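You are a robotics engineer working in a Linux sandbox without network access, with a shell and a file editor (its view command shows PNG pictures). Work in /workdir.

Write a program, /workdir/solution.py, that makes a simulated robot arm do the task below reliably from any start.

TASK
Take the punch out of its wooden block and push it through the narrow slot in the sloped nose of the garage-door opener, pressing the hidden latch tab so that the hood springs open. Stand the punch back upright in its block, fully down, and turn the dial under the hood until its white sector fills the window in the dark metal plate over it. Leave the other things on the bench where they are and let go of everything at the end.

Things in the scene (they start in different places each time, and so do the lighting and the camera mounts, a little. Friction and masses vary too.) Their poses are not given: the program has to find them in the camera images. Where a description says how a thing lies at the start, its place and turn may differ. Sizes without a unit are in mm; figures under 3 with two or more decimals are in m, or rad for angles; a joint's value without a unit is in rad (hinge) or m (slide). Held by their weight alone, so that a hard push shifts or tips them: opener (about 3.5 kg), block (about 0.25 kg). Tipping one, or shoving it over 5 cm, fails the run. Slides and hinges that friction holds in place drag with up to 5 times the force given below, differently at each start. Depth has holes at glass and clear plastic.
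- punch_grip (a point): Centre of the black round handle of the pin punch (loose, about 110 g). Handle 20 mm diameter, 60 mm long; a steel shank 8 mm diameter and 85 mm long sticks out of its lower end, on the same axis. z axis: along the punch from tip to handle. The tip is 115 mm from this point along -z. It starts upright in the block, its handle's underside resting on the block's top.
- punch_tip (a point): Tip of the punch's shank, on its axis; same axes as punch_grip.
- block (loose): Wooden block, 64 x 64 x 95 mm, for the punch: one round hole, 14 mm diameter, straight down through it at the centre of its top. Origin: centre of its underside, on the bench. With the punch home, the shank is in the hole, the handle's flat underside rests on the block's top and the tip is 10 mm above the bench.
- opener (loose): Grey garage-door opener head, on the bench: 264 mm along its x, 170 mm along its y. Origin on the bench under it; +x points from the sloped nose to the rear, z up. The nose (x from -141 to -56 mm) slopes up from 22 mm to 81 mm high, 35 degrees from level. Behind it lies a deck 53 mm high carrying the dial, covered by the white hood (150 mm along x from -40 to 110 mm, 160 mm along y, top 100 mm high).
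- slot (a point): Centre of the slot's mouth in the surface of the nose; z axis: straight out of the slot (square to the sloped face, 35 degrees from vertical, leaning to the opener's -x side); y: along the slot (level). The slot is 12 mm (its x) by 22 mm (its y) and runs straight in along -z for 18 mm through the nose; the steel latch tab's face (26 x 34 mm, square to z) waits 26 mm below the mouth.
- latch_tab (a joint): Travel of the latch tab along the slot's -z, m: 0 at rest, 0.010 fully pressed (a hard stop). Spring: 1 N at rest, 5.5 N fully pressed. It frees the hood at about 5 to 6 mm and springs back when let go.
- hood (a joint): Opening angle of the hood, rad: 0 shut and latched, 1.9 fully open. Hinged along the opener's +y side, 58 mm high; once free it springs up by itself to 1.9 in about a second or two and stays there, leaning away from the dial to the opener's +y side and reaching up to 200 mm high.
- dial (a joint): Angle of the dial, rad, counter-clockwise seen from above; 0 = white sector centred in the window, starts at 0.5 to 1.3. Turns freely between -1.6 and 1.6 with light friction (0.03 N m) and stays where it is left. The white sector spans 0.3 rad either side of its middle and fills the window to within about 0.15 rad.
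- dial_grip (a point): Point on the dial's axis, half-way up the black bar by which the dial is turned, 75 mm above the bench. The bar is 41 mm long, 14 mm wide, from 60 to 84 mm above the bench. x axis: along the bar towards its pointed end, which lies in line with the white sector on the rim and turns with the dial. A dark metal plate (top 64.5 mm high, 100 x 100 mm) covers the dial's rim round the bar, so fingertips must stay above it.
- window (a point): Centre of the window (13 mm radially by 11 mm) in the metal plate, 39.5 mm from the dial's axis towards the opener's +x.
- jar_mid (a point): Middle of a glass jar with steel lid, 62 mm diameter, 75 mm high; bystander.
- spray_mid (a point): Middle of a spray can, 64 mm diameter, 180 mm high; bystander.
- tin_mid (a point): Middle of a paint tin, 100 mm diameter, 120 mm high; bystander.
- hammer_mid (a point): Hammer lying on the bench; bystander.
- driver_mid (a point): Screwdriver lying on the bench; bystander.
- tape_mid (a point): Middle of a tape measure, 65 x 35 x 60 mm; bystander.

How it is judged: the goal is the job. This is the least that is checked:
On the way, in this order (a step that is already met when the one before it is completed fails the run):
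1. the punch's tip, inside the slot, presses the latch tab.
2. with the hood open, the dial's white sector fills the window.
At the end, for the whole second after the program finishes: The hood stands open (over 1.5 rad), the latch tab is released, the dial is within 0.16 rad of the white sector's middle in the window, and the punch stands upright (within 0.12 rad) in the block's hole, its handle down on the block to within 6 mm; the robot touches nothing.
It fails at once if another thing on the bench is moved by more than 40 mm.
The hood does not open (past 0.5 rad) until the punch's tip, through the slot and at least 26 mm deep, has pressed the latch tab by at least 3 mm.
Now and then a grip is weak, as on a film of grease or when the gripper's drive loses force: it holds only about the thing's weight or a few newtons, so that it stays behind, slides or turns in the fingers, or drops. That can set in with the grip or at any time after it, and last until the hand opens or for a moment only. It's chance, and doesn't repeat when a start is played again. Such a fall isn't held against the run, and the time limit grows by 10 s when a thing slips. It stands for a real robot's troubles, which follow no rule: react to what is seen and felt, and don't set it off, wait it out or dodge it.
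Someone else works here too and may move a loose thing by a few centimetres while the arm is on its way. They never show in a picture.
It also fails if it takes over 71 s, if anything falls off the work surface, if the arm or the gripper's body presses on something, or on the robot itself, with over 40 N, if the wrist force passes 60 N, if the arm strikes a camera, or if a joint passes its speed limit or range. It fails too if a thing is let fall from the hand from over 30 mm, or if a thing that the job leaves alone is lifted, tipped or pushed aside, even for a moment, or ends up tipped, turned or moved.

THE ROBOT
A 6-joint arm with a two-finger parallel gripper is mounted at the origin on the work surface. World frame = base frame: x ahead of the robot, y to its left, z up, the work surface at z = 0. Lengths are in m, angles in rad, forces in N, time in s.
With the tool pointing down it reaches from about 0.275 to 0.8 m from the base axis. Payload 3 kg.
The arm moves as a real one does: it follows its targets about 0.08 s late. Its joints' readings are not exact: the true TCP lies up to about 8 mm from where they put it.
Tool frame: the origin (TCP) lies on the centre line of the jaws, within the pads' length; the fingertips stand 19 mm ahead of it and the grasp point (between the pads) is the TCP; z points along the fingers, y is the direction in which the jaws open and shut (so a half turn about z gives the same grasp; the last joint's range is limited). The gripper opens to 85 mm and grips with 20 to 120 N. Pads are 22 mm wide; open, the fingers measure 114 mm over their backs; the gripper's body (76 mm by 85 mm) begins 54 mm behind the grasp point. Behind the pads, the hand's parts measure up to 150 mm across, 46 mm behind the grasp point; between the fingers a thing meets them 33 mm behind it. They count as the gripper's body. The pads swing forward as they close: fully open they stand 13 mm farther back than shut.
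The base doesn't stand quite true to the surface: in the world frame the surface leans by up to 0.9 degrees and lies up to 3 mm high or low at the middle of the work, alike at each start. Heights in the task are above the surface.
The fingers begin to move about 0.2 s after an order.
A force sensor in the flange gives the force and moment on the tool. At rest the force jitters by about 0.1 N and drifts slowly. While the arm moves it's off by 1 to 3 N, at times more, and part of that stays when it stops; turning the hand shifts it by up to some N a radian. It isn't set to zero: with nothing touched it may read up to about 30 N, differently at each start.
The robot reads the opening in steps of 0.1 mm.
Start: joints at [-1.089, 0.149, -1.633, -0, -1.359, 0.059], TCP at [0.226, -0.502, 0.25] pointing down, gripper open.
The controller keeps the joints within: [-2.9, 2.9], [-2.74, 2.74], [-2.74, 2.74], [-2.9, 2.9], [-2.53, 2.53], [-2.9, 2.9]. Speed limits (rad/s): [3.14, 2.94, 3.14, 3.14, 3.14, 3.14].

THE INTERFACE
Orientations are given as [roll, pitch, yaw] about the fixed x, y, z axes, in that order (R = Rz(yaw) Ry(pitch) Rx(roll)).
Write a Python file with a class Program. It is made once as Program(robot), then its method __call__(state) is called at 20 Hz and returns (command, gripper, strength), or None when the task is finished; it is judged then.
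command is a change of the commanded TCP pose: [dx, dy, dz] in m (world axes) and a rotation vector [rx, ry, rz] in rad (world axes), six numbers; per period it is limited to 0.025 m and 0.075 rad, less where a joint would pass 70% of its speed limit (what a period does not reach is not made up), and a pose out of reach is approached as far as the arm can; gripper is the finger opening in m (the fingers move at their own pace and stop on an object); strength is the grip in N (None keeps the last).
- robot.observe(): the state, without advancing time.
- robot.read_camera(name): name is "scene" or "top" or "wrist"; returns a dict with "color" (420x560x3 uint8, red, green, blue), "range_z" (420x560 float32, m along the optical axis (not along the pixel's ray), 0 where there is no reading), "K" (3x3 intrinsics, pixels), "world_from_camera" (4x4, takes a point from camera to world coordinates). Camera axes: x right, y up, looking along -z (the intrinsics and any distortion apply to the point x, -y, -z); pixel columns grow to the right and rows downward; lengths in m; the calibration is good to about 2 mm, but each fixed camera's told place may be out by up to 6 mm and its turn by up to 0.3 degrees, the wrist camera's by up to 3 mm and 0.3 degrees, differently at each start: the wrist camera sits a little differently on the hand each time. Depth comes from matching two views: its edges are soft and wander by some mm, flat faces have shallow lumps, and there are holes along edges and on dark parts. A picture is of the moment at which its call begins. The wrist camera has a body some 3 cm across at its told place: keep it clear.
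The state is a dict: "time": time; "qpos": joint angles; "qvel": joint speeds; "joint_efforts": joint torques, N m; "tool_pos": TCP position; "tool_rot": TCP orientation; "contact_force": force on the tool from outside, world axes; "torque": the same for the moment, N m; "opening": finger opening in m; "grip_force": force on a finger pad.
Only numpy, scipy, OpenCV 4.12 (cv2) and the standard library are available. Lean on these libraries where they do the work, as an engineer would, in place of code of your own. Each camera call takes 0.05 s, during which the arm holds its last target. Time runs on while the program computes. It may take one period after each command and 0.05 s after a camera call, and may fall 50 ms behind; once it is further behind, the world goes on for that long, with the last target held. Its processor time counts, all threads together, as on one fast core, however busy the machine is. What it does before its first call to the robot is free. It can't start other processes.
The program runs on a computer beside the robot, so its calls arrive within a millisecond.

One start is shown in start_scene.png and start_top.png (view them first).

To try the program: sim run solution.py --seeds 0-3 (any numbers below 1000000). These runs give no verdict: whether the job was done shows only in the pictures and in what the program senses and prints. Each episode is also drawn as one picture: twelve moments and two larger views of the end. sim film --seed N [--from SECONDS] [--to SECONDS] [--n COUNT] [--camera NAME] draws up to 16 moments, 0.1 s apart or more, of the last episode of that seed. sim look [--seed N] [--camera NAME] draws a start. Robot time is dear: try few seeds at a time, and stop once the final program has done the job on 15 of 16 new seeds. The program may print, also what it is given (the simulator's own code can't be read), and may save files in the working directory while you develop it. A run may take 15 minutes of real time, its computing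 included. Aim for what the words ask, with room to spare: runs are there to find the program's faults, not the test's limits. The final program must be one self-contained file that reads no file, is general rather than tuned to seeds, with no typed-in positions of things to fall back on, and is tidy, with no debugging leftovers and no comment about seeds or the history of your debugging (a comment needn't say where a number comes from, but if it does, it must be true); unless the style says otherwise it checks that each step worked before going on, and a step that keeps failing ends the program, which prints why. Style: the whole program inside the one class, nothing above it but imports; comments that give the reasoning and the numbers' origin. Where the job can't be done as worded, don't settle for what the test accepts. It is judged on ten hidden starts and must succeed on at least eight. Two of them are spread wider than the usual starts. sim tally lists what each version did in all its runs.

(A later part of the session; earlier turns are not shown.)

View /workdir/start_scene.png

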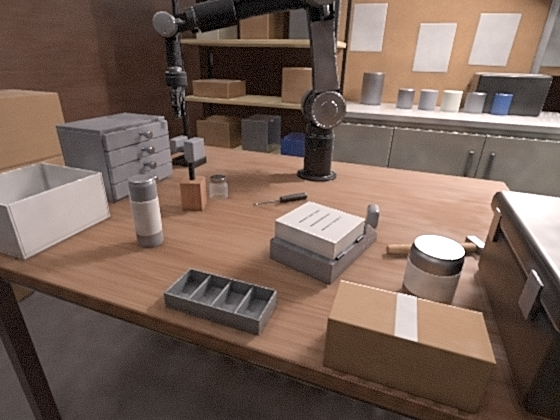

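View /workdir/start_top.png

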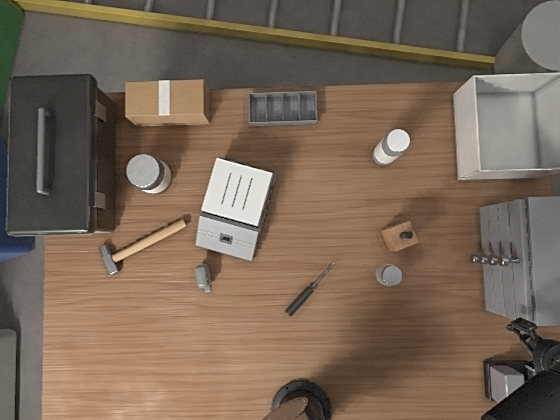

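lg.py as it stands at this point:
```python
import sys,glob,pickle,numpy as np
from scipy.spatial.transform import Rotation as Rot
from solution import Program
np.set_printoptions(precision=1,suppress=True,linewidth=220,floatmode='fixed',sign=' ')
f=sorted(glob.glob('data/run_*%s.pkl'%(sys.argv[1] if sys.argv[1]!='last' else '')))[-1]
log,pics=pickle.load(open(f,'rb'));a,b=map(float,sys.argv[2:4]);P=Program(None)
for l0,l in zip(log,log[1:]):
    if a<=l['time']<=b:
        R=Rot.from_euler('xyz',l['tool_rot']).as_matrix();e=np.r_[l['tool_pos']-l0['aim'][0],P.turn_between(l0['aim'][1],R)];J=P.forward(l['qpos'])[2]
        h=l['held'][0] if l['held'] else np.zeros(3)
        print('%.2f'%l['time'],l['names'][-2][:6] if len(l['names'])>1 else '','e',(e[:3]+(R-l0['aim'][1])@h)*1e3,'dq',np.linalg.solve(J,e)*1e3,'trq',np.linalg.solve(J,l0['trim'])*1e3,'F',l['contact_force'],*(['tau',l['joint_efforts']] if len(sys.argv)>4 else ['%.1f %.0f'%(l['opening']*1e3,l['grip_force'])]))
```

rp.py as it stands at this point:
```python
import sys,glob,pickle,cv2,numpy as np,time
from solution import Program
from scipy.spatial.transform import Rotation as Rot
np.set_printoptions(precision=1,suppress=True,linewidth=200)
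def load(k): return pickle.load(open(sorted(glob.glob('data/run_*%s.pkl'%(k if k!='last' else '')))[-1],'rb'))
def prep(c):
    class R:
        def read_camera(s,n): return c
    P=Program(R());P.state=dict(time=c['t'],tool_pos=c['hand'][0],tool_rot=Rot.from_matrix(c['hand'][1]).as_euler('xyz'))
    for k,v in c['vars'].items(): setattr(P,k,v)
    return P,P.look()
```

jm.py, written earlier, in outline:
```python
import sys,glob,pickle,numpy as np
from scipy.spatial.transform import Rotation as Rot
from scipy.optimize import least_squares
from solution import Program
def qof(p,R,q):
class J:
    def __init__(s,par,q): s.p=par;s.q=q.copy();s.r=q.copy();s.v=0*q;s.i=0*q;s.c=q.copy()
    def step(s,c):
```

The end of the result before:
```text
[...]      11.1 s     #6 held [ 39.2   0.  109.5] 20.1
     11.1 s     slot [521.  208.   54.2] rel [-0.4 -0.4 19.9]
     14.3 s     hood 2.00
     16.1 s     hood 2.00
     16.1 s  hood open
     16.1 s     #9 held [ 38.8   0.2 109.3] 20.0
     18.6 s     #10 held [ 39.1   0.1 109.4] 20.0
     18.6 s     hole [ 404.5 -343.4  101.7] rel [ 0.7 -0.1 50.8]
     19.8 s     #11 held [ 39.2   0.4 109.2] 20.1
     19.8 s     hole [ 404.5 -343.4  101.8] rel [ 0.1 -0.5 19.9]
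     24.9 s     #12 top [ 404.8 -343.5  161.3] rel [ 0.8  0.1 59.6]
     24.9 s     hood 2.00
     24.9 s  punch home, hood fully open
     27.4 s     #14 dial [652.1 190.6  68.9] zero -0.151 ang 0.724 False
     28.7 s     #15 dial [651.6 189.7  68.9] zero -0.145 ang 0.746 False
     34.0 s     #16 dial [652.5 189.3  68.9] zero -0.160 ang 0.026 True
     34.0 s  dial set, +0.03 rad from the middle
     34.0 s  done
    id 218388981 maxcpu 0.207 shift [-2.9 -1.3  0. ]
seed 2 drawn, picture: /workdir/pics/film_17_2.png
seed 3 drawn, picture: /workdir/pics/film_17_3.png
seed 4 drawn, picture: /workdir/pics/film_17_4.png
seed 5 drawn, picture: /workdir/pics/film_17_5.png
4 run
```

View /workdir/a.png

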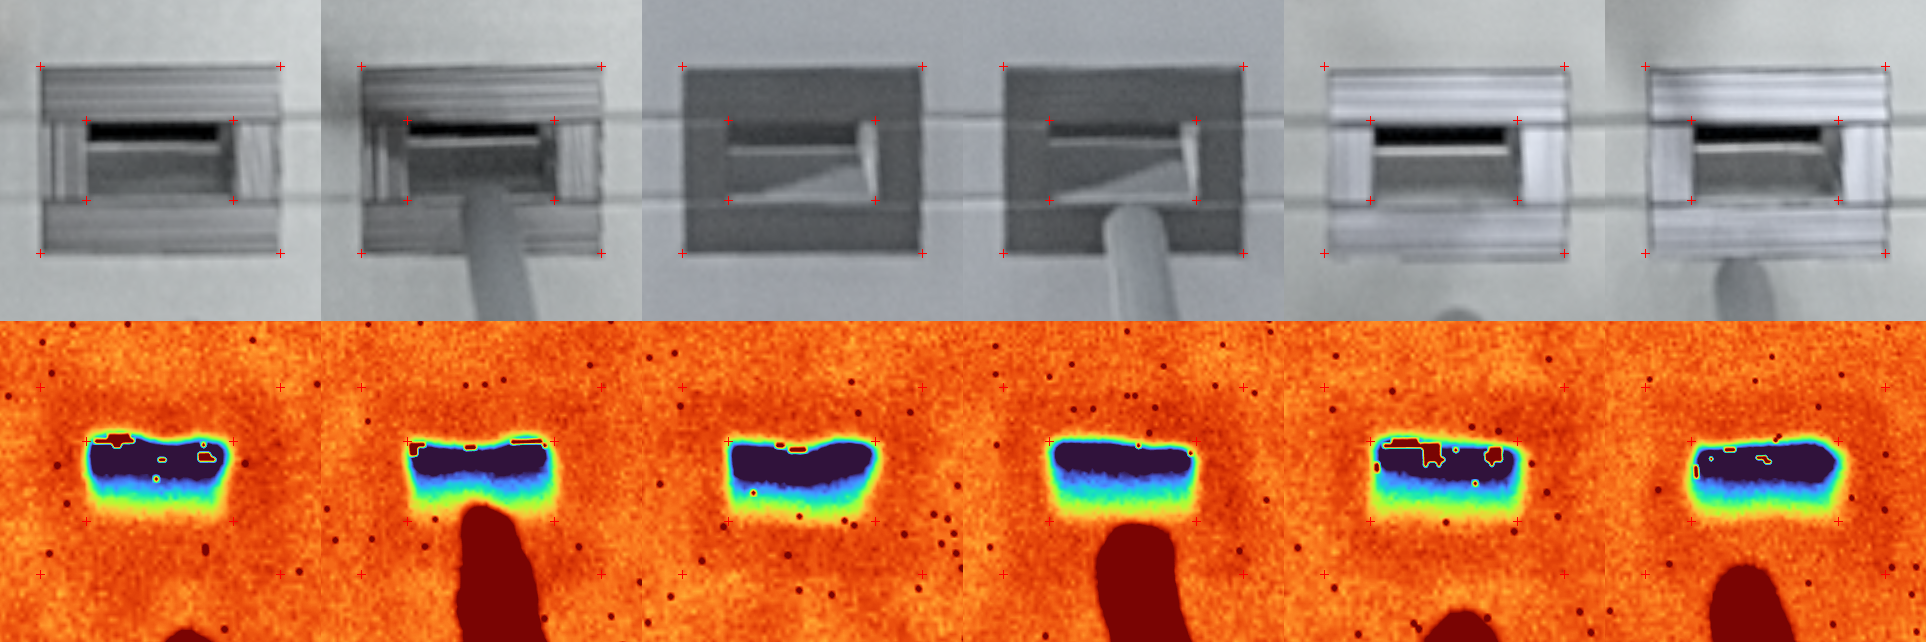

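```bash
cd /workdir; python3 lg.py 8705 11.8 14.2 | cut -c1-40,135-; python3 lg.py 9056 10.3 15.0 | cut -c1-40,130- | awk 'NR%2'; python3 lg.py 9056 18.7 23 | cut -c1-40,130-| awk 'NR%2'; python3 - <<'E'
from rp import *
log,pics=load('9056')
cv2.imwrite('a.png',np.hstack([cv2.resize(pics[i]['color'][120:330,250:400,::-1],None,fx=4,fy=4,interpolation=cv2.INTER_CUBIC) for i in(10,11)]))
E
```

View /workdir/a.png

View /workdir/pics/film_17_3.png

```text
11.80 move e [-0.2 -0.5 -0.1] dq [-0.6 -
11.90 move e [-0.2 -0.5  0.4] dq [-0.4 -
11.95 move e [-0.6 -0.4  1.0] dq [ 0.1 -
12.00 move e [-0.8 -0.2  2.2] dq [ 0.7 -
12.05 move e [-0.8 -0.0  3.5] dq [  1.4 78
12.10 move e [-0.0  0.3  4.5] dq [  2.0 78
12.15 move e [ 0.6  0.7  4.3] dq [  2.6 78
12.20 move e [ 0.5  1.1  3.4] dq [ 3.3 -
12.25 move e [-0.1  1.2  2.3] dq [ 3.7 -
12.30 move e [-0.8  0.9  1.5] dq [ 3.2 -
12.35 move e [-1.1  0.5  1.2] dq [ 2.3 -
12.40 move e [-0.8  0.2  1.5] dq [ 1.6 -
12.45 move e [-0.1  0.2  2.2] dq [ 1.2 -
12.50 move e [ 0.2  0.2  2.4] dq [ 1.2 -
12.55 move e [-0.1  0.2  2.1] dq [ 1.2 -
12.60 move e [-0.4  0.1  1.7] dq [ 1.0 -
12.65 move e [-0.7  0.2  1.4] dq [ 0.7 -
12.70 move e [-0.9  0.3  1.1] dq [ 0.5 -
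12.75 move e [-1.0  0.3  0.9] dq [ 0.5 -
12.80 move e [-1.0  0.4  0.9] dq [ 0.5 -
12.85 move e [-0.6  0.4  1.4] dq [ 0.5 -
12.90 move e [-0.2  0.4  1.8] dq [ 0.5 -
12.95 move e [-0.2  0.4  1.8] dq [ 0.5 -
13.00 move e [-0.5  0.4  1.5] dq [ 0.4 -
13.05 move e [-0.7  0.4  1.3] dq [ 0.5 -
13.10 move e [-1.0  0.4  1.0] dq [ 0.4 -
13.15 move e [-1.1  0.3  0.8] dq [ 0.5 -
13.20 move e [-0.8 -0.1  1.3] dq [ 0.5 -
13.25 move e [-0.2 -0.2  1.9] dq [ 0.5 -
13.30 move e [ 0.0 -0.2  2.1] dq [ 0.4 -
13.35 move e [-0.2 -0.2  1.8] dq [ 0.4 -
13.40 move e [-0.5 -0.2  1.5] dq [ 0.5 -
13.45 wait e [-0.9 -0.2  1.3] dq [ 0.5 -
13.50 move e [ 0.3 -0.1 -0.3] dq [-0.3  
13.55 move e [ 0.8 -0.2 -0.3] dq [-0.7  
13.60 move e [ 1.6 -0.5 -1.4] dq [-1.6  
13.65 move e [ 2.8 -0.8 -2.5] dq [-2.8 1
13.70 move e [ 4.3 -1.1 -2.4] dq [-4.0 1
13.75 move e [ 4.4 -1.7 -1.8] dq [-5.1 1
13.80 move e [ 3.7 -2.6 -0.8] dq [-6.3 1
13.85 move e [ 3.4 -3.2  0.4] dq [-7.4  
13.90 move e [ 3.0 -3.0  0.8] dq [-6.8  
13.95 move e [ 1.7 -2.4  0.7] dq [-5.0  
14.00 move e [ 0.2 -1.4 -0.1] dq [-2.4 -
14.05 move e [ 0.4 -1.4 -0.8] dq [-2.6  
14.10 move e [ 1.5 -1.9 -2.6] dq [-4.2  
14.15 move e [ 2.8 -2.4 -4.8] dq [-6.1 1
14.20 move e [ 4.2 -2.7 -6.6] dq [-7.5 2
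10.30 settle e [ 0.2 -0.2  0.0] dq [-0.3
10.45 move e [ 0.1 -0.2  0.2] dq [-0.1 -
10.55 move e [-0.9  0.1  1.6] dq [ 1.2 -
10.65 move e [-0.5  0.6  2.5] dq [ 1.8 -
10.75 move e [-0.5  0.3  1.8] dq [ 1.1 -
10.85 move e [-0.4  0.3  1.7] dq [ 0.9 -
10.95 move e [-0.6 -0.0  1.5] dq [ 0.9 -
11.05 move e [-0.7 -0.3  1.4] dq [ 0.9 -
11.15 move e [ 0.0 -0.0  2.1] dq [ 0.8 -
11.25 move e [-0.4 -0.1  1.6] dq [ 0.8 -
11.35 move e [-1.0 -0.2  1.1] dq [ 0.8 -
11.45 move e [-0.3  0.0  1.8] dq [ 0.8 -
11.55 move e [-0.2  0.1  1.8] dq [ 0.8 -
11.65 move e [-0.9 -0.0  1.1] dq [ 0.8 -
11.75 move e [-0.7  0.1  1.4] dq [ 0.8 -
11.85 move e [-0.1  0.3  1.9] dq [ 0.8 -
11.95 move e [-0.8  0.1  1.2] dq [ 0.8 -
12.05 move e [-0.9  0.1  1.1] dq [ 0.7 -
12.15 move e [-0.2  0.4  1.8] dq [ 0.8 -
12.25 move e [-0.7  0.3  1.3] dq [ 0.7 -
12.35 move e [-1.1  0.0  1.0] dq [ 0.7 -
12.45 move e [-0.0 -0.0  2.0] dq [ 0.7 -
12.55 move e [-0.3 -0.1  1.7] dq [ 0.7 -
12.65 move e [-0.8 -0.1  1.2] dq [ 0.7 -
12.75 move e [-0.3  0.0  1.7] dq [ 0.7 -
12.85 move e [-0.4  0.1  1.7] dq [ 0.7 -
12.95 move e [-0.6  0.1  1.5] dq [ 0.8 -
13.05 move e [-0.6  0.1  1.5] dq [ 0.7 -
13.15 move e [-0.5  0.2  1.3] dq [ 0.5 -
13.25 move e [ 0.2  0.0  0.2] dq [-0.4 -8
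13.35 wait e [ 0.3  0.1 -0.4] dq [-0.4  
13.45 wait e [ 0.3  0.1 -0.5] dq [-0.4  
13.55 wait e [ 0.3  0.1 -0.5] dq [-0.4  
13.65 move e [ 0.3  0.0 -0.4] dq [-0.4  
13.80 move e [ 1.5 -0.5 -1.9] dq [-1.7  8
13.90 move e [ 3.8 -1.3 -2.0] dq [-4.3 1
14.00 move e [ 3.4 -3.2 -0.2] dq [-6.8  8
14.10 move e [ 3.1 -2.9 -0.4] dq [-6.1  
14.20 move e [ 3.0 -1.9 -0.7] dq [-4.2  
14.30 move e [ 2.7 -0.7 -0.7] dq [-3.2  
14.40 move e [ 2.4 -0.5 -0.8] dq [-2.6  
14.50 move e [ 1.8 -0.5 -1.2] dq [-2.2  
14.60 move e [ 1.8 -0.5 -1.3] dq [-2.0  
14.70 move e [ 1.5 -0.5 -0.9] dq [-1.6  
14.80 move e [ 0.3 -0.1  0.8] dq [ 0.2 -
14.90 move e [ 2.1 -0.6 -1.4] dq [-2.0  
15.00 move e [ 4.3 -1.9 -6.5] dq [-6.2 2
18.70 move e [ 0.3 -0.2  0.3] dq [ 0.5 -
18.85 move e [ 0.2 -0.1  1.4] dq [ 0.5 -
18.95 move e [ 0.3 -0.1  3.1] dq [ 0.6 -
19.05 move e [ 0.5 -0.3  2.7] dq [ 0.6 -
19.15 move e [ 0.3 -0.1  2.9] dq [ 0.6 -
19.25 move e [ 0.4 -0.1  2.5] dq [ 0.7 -
19.35 move e [ 0.5  0.5  1.3] dq [ 0.7 -
19.45 move e [ 0.5  0.7  1.6] dq [ 0.7 -
19.55 move e [ 0.8  0.6  2.2] dq [ 0.7 -
19.65 move e [ 0.7  0.7  1.6] dq [ 0.8 -
19.75 move e [ 0.2  0.4  1.1] dq [-0.0 -
19.85 move e [ 0.2 -0.0  1.7] dq [-0.5 -
19.95 move e [ 0.0 -0.6  2.2] dq [-0.6 -
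20.05 move e [-0.3 -0.7  1.3] dq [-0.5 -
20.15 move e [-0.3 -0.6  1.4] dq [-0.5 -
20.25 move e [-0.1 -0.7  1.8] dq [-0.5 -
20.35 move e [-0.3 -0.6 -0.2] dq [-0.4  
20.45 move e [-0.6 -0.4 -1.2] dq [-0.4  
20.55 move e [-0.7 -0.4  0.3] dq [-0.4  
20.65 move e [ 0.2 -0.1  4.0] dq [-0.4 -
20.75 move e [ 1.1 -0.4  5.7] dq [-0.3 -
20.85 move e [ 0.5 -0.0  5.4] dq [-0.3 -
20.95 move e [ 0.3  0.2  4.3] dq [-0.2 -
21.05 move e [ 0.4  0.2  4.1] dq [-0.2 -
21.15 move e [ 0.4  0.2  4.2] dq [-0.1 -
21.25 move e [ 0.0 -0.4  4.2] dq [-0.1 -
21.35 move e [-0.0 -0.4  4.1] dq [ 0.0 -
21.45 move e [-0.0 -0.4  4.1] dq [ 0.0 -
21.55 move e [ 0.0 -0.3  4.1] dq [ 0.1 -
21.65 move e [ 0.1 -0.3  4.1] dq [ 0.2 -
21.75 move e [ 0.1 -0.2  3.6] dq [ 0.2 -
21.85 move e [-0.0 -0.2  1.6] dq [ 0.2 -
21.95 wait e [-0.1 -0.1  0.4] dq [ 0.3 -
22.05 wait e [ 0.0 -0.0  0.0] dq [ 0.0 -
22.15 wait e [ 0.0 -0.0 -0.0] dq [ 0.0 -
22.25 wait e [-0.0 -0.0 -0.2] dq [-0.0  
22.35 wait e [-0.0  0.0 -0.2] dq [-0.0  
22.45 move e [-0.0  0.0 -0.4] dq [-0.0  
22.55 move e [-0.0 -0.0 -4.3] dq [-0.0  
22.65 move e [ -0.6   0.2 -14.4] dq [ -049.9 0
22.75 move e [ -2.6   1.3 -19.2] dq [ -049.9 0
22.85 move e [ -1.2   0.3 -15.1] dq [ -049.9 0
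22.95 move e [ -0.1  -0.5 -11.3] dq [ -049.9 0
```

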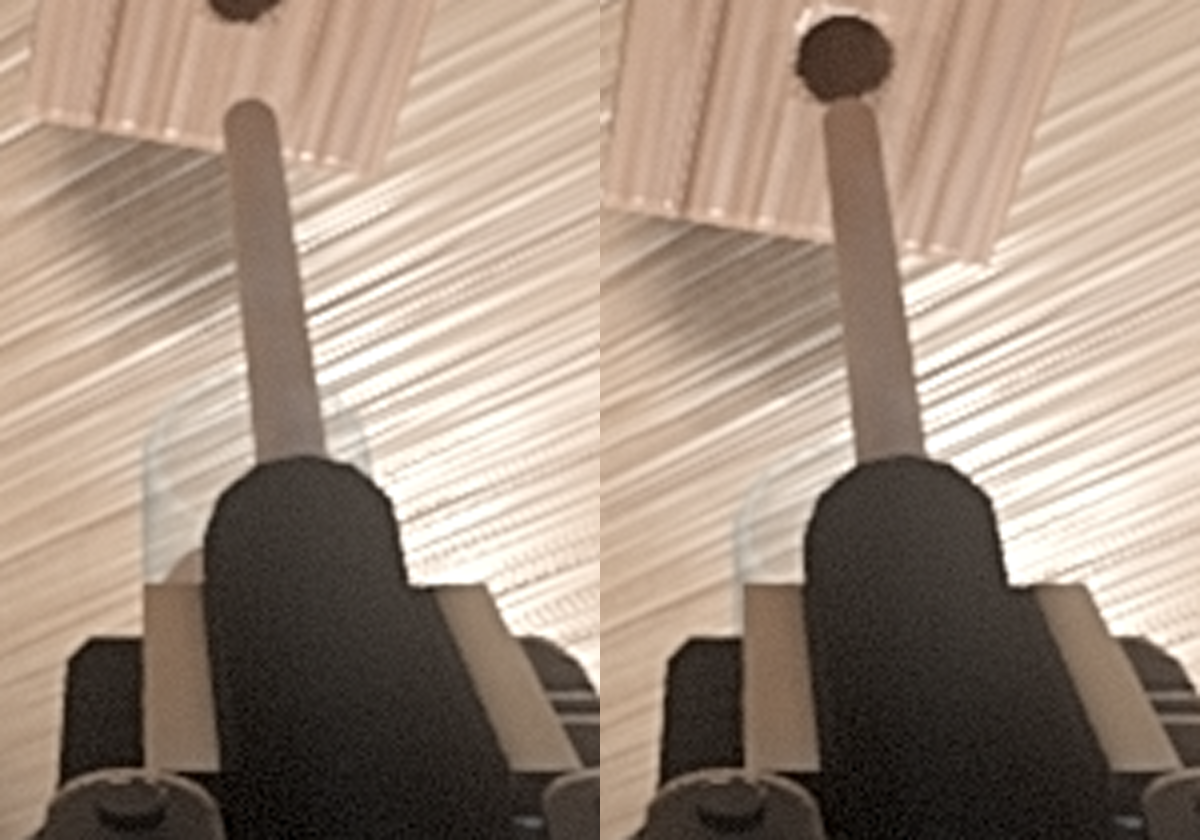

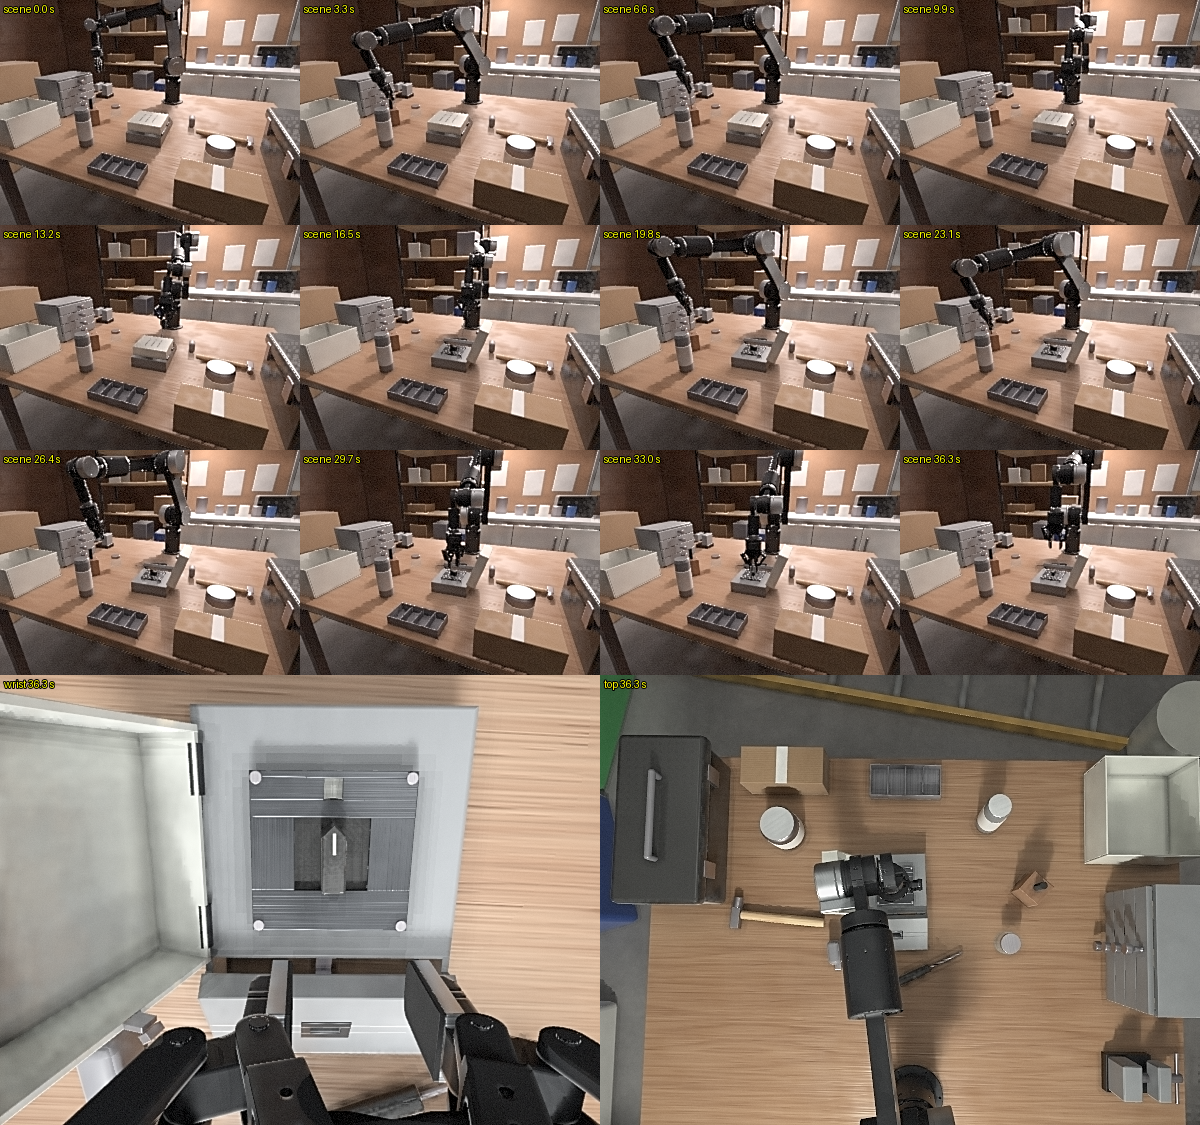

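```bash
cd /workdir; python3 lg.py 9056 11.5 12.3|cut -c1-150; python3 lg.py 8705 13.3 13.8 | sed 's/dq.*F/F/'; cat > cs3.py <<'E'
from jm import *
from multiprocessing import Pool
par=np.load('jm.npy');par[:,5]=par[:,4]
def trial(seed,K,Ks,vs,db,w,stuck,show=False):
    rng=np.random.default_rng(seed);p=par*np.exp(rng.normal(0,.1,(6,6))*np.array([.3,.3,1.5,1,1,1])[:,None])
    a=np.radians(35)*(seed%4>0);yaw=rng.uniform(-.4,.4)
    out=np.cos(a)*P.UP-np.sin(a)*P.level(yaw);m=np.array([rng.uniform(.42,.58),rng.uniform(-.1,.2) if a else rng.uniform(-.35,-.15),.05 if a else .095])
    d=P.slanted(P.SLANT);tip=.118*d;R=P.turn_for(d,-out,P.level(yaw)+(.1*P.UP))
    q=P.inverse(m+.055*out-R@tip,R);q0=q+rng.normal(0,.2,6);j=J(p,q0);hist=[q0]*3;rec=[]
    def step(c,tr):
        e=(w*hist[-2]+(1-w)*hist[-1])-j.q
        v=abs(c-hist[-1])/.05;k=(Ks-K)*np.clip(1-v/vs,0,1)
        if stuck: k=k*(j.v*np.sign(e)<stuck)
        j.step(c+(np.clip(K*e+k*(e-np.clip(e,-db,db)),-.005,.005) if tr else 0));hist.append(c)
        pp,RR,_=P.forward(j.q);o=(pp+RR@tip-m)@P.frame(out,P.level(yaw));rec.append(o*1e3)
    for s in P.profile(.6,.6): step(q0+s*(q-q0),0)
    for _ in range(4): step(q,0)
    cur=[m+.055*out-R@tip]
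    m=m+np.r_[rng.normal(0,.004,2),0]
    def mv(h,v):
        a=cur[0];b=m+h*out-R@tip
        for s in P.profile(np.linalg.norm(b-a)/v,.15 if v<.05 else .35): step(qof(a+s*(b-a),R,hist[-1]),1)
        cur[0]=b
    mv(.02,.05)
    for n in range(20):
        step(hist[-1],1)
        if n and max(np.linalg.norm(r-[0,0,20]) for r in rec[-2:])<.6: break
    for _ in range(2): j.step(j.c)
    n0=len(rec);e0=np.hypot(*rec[-1][:2])
    mv(-.034,.02);r=np.array(rec[n0:]);r1=r[(r[:,2]<3)&(r[:,2]>-3)];r2=r[r[:,2]<0]
    if show: print(r[:,0].round(1))
    return n,e0,abs(r1[:,0]).max(),np.hypot(*r1[:,:2].T).max(),abs(r2[:,0]).max()
def f(a):
    r=np.array([trial(s,*a) for s in range(32)]);return a,r.mean(0),np.sort(r[:,2])[-4:],r[:,4].max()
if __name__=='__main__':
    for s in(1,2,3): trial(s,.4,2.3,.016,0,.8,0,True)
    for r in Pool(4).map(f,[(.4,2.3,.016,0,.8,0),(.4,1.5,.016,0,.8,0),(.4,2.3,.016,.0005,.8,0),(.4,2.3,.016,0,.8,.002),(.4,3,.03,0,.8,.002),(.4,3,.03,.0003,.8,.001),(.2,3,.05,.0003,.8,.002),(.4,3,.03,.0003,.6,.001)]): print(*r)
E
python3 cs3.py
```

```text
11.50 move e [ 0.0  0.1  2.0] dq [ 0.8 -4.3  0.2 -0.5 -2.8  0.4] trq [-0.1  0.9 -0.2  1.3  0.5 -0.1] F [-7.4 -1.6 -3.7] 18.3 78
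11.55 move e [-0.2  0.1  1.8] dq [ 0.8 -4.3 -0.2 -0.4 -2.8  0.5] trq [-0.1  0.9 -0.6  1.1  0.4 -0.2] F [-7.9 -1.6 -3.9] 18.3 78
11.60 move e [-0.6  0.0  1.5] dq [ 0.8 -4.3 -0.8 -0.3 -3.0  0.4] trq [-0.1  0.9 -0.2  0.9  0.4 -0.2] F [-8.1 -1.7 -4.0] 18.3 78
11.65 move e [-0.9 -0.0  1.1] dq [ 0.8 -4.2 -1.3 -0.2 -3.0  0.4] trq [-0.1  0.9  0.4  0.7  0.5 -0.2] F [-7.5 -1.6 -4.0] 18.3 78
11.70 move e [-1.0 -0.1  1.0] dq [ 0.8 -4.2 -1.5 -0.1 -3.0  0.4] trq [-0.1  0.9  0.9  0.6  0.5 -0.1] F [-7.9 -1.5 -4.2] 18.3 78
11.75 move e [-0.7  0.1  1.4] dq [ 0.8 -4.2 -0.8 -0.0 -3.0  0.4] trq [-0.1  0.8  1.0  0.4  0.5 -0.2] F [-7.7 -1.6 -3.7] 18.3 78
11.80 move e [-0.2  0.2  1.8] dq [ 0.8 -4.3 -0.1  0.1 -2.8  0.4] trq [-0.1  0.8  0.4  0.2  0.5 -0.2] F [-7.6 -1.5 -3.3] 18.3 78
11.85 move e [-0.1  0.3  1.9] dq [ 0.8 -4.3 -0.0  0.2 -2.7  0.4] trq [-0.1  0.9 -0.3 -0.0  0.4 -0.2] F [-7.8 -1.9 -3.0] 18.3 78
11.90 move e [-0.4  0.2  1.6] dq [ 0.8 -4.3 -0.5  0.3 -2.8  0.4] trq [-0.1  0.9 -0.4 -0.2  0.4 -0.2] F [-8.2 -2.1 -3.3] 18.3 78
11.95 move e [-0.8  0.1  1.2] dq [ 0.8 -4.3 -1.1  0.4 -2.9  0.4] trq [-0.1  0.9  0.1 -0.4  0.4 -0.2] F [-8.1 -1.7 -3.2] 18.3 78
12.00 move e [-1.1  0.1  0.9] dq [ 0.8 -4.3 -1.6  0.5 -3.0  0.4] trq [-0.1  0.9  0.6 -0.6  0.5 -0.2] F [-7.9 -2.1 -3.9] 18.3 78
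12.05 move e [-0.9  0.1  1.1] dq [ 0.7 -4.2 -1.2  0.6 -3.0  0.4] trq [-0.1  0.9  1.0 -0.8  0.5 -0.2] F [-8.0 -2.0 -3.5] 18.3 78
12.10 move e [-0.5  0.3  1.6] dq [ 0.7 -4.3 -0.5  0.7 -2.9  0.4] trq [-0.1  0.8  0.7 -1.1  0.5 -0.2] F [-7.7 -2.0 -3.6] 18.3 78
12.15 move e [-0.2  0.4  1.8] dq [ 0.8 -4.3 -0.1  0.8 -2.7  0.4] trq [-0.1  0.9  0.0 -1.3  0.5 -0.2] F [-7.9 -1.6 -3.5] 18.3 78
12.20 move e [-0.3  0.4  1.7] dq [ 0.8 -4.3 -0.3  0.9 -2.7  0.4] trq [-0.1  0.9 -0.4 -1.4  0.4 -0.2] F [-7.6 -1.3 -3.6] 18.3 78
12.25 move e [-0.7  0.3  1.3] dq [ 0.7 -4.3 -0.9  1.0 -2.9  0.4] trq [-0.1  0.9 -0.2 -1.7  0.4 -0.2] F [-7.6 -0.9 -4.0] 18.3 78
12.30 move e [-1.1  0.2  1.0] dq [ 0.7 -4.3 -1.5  1.1 -2.9  0.4] trq [-0.1  0.9  0.4 -1.9  0.5 -0.2] F [-8.0 -2.0 -3.8] 18.3 78
13.30 move e [ 0.0 -0.2  2.1] F [ -0.8  -1.4 -11.8] 18.3 78
13.35 move e [-0.2 -0.2  1.8] F [ -0.6  -2.0 -12.9] 18.3 78
13.40 move e [-0.5 -0.2  1.5] F [ -0.6  -2.3 -12.0] 18.3 78
13.45 wait e [-0.9 -0.2  1.3] F [-12.0   1.0   4.8] 18.3 80
13.50 move e [ 0.3 -0.1 -0.3] F [-11.9   1.3   6.5] 18.3 81
13.55 move e [ 0.8 -0.2 -0.3] F [-10.8   0.5   3.0] 18.3 80
13.60 move e [ 1.6 -0.5 -1.4] F [-11.1   0.5   3.0] 18.3 80
13.65 move e [ 2.8 -0.8 -2.5] F [-4.4 -1.2 -8.6] 18.3 79
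13.70 move e [ 4.3 -1.1 -2.4] F [ -0.2  -2.2 -13.4] 18.3 78
13.75 move e [ 4.4 -1.7 -1.8] F [ -0.0  -1.9 -13.5] 18.3 78
13.80 move e [ 3.7 -2.6 -0.8] F [ -0.4  -2.2 -13.0] 18.3 78
[-0.1 -0.1  0.   0.3  0.5  0.6  0.6  0.4  0.  -0.3 -0.3 -0.1  0.2  0.3  0.2 -0.  -0.2 -0.2 -0.1  0.1  0.1  0.1 -0.1 -0.1 -0.1 -0.   0.1  0.  -0.  -0.1 -0.1 -0.  -0.  -0.  -0.  -0.1 -0.1 -0.1 -0.
 -0.  -0.  -0.1 -0.1 -0.1 -0.1 -0.1 -0.1 -0.1 -0.1 -0.1 -0.1 -0.1 -0.1 -0.1 -0.1 -0.1 -0. ]
[ 0.   0.   0.2  0.6  0.9  0.6 -0.2 -0.9 -0.9 -0.5 -0.1  0.  -0.1 -0.2 -0.2 -0.   0.1  0.2  0.  -0.1 -0.2 -0.2 -0.1 -0.  -0.  -0.1 -0.2 -0.3 -0.3 -0.1  0.   0.  -0.  -0.1 -0.1 -0.1 -0.1 -0.1 -0.1
 -0.2 -0.2 -0.2 -0.1 -0.1 -0.1 -0.1 -0.1 -0.1 -0.2 -0.2 -0.2 -0.2 -0.2 -0.1 -0.1 -0.1 -0.1]
[ 0.3  0.2  0.4  0.7  0.8  0.3 -0.6 -1.3 -1.3 -0.6  0.1  0.3  0.1 -0.4 -0.6 -0.5 -0.2  0.1  0.1 -0.1 -0.3 -0.4 -0.3 -0.1 -0.  -0.  -0.2 -0.3 -0.3 -0.2 -0.1 -0.1 -0.1 -0.2 -0.2 -0.2 -0.2 -0.2 -0.2
 -0.2 -0.2 -0.2 -0.2 -0.2 -0.2 -0.2 -0.2 -0.2 -0.2 -0.2 -0.2 -0.2 -0.2 -0.2 -0.3 -0.3 -0.2]
(0.4, 2.3, 0.016, 0, 0.8, 0) [3.469 0.229 0.331 0.362 0.315] [0.548 0.616 0.642 1.154] 0.9744117286664029
(0.4, 1.5, 0.016, 0, 0.8, 0) [2.906 0.24  0.269 0.317 0.286] [0.314 0.374 0.612 1.934] 1.6545102725623981
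(0.4, 2.3, 0.016, 0.0005, 0.8, 0) [5.094 0.262 0.277 0.331 0.323] [0.361 0.392 0.632 2.019] 1.876185697584761
(0.4, 2.3, 0.016, 0, 0.8, 0.002) [4.219 0.319 0.232 0.279 0.271] [0.299 0.335 0.34  1.496] 1.2572900901247481
(0.4, 3, 0.03, 0, 0.8, 0.002) [3.219 0.334 0.214 0.248 0.236] [0.261 0.298 0.346 1.177] 0.7681735122192467
(0.4, 3, 0.03, 0.0003, 0.8, 0.001) [5.406 0.335 0.243 0.292 0.274] [0.357 0.39  0.503 1.658] 1.0599922524695191
(0.2, 3, 0.05, 0.0003, 0.8, 0.002) [5.469 0.363 0.248 0.295 0.301] [0.367 0.382 0.51  1.431] 1.2016518149323454
(0.4, 3, 0.03, 0.0003, 0.6, 0.001) [5.125 0.327 0.24  0.286 0.261] [0.345 0.386 0.389 1.64 ] 0.9306487216766153
```

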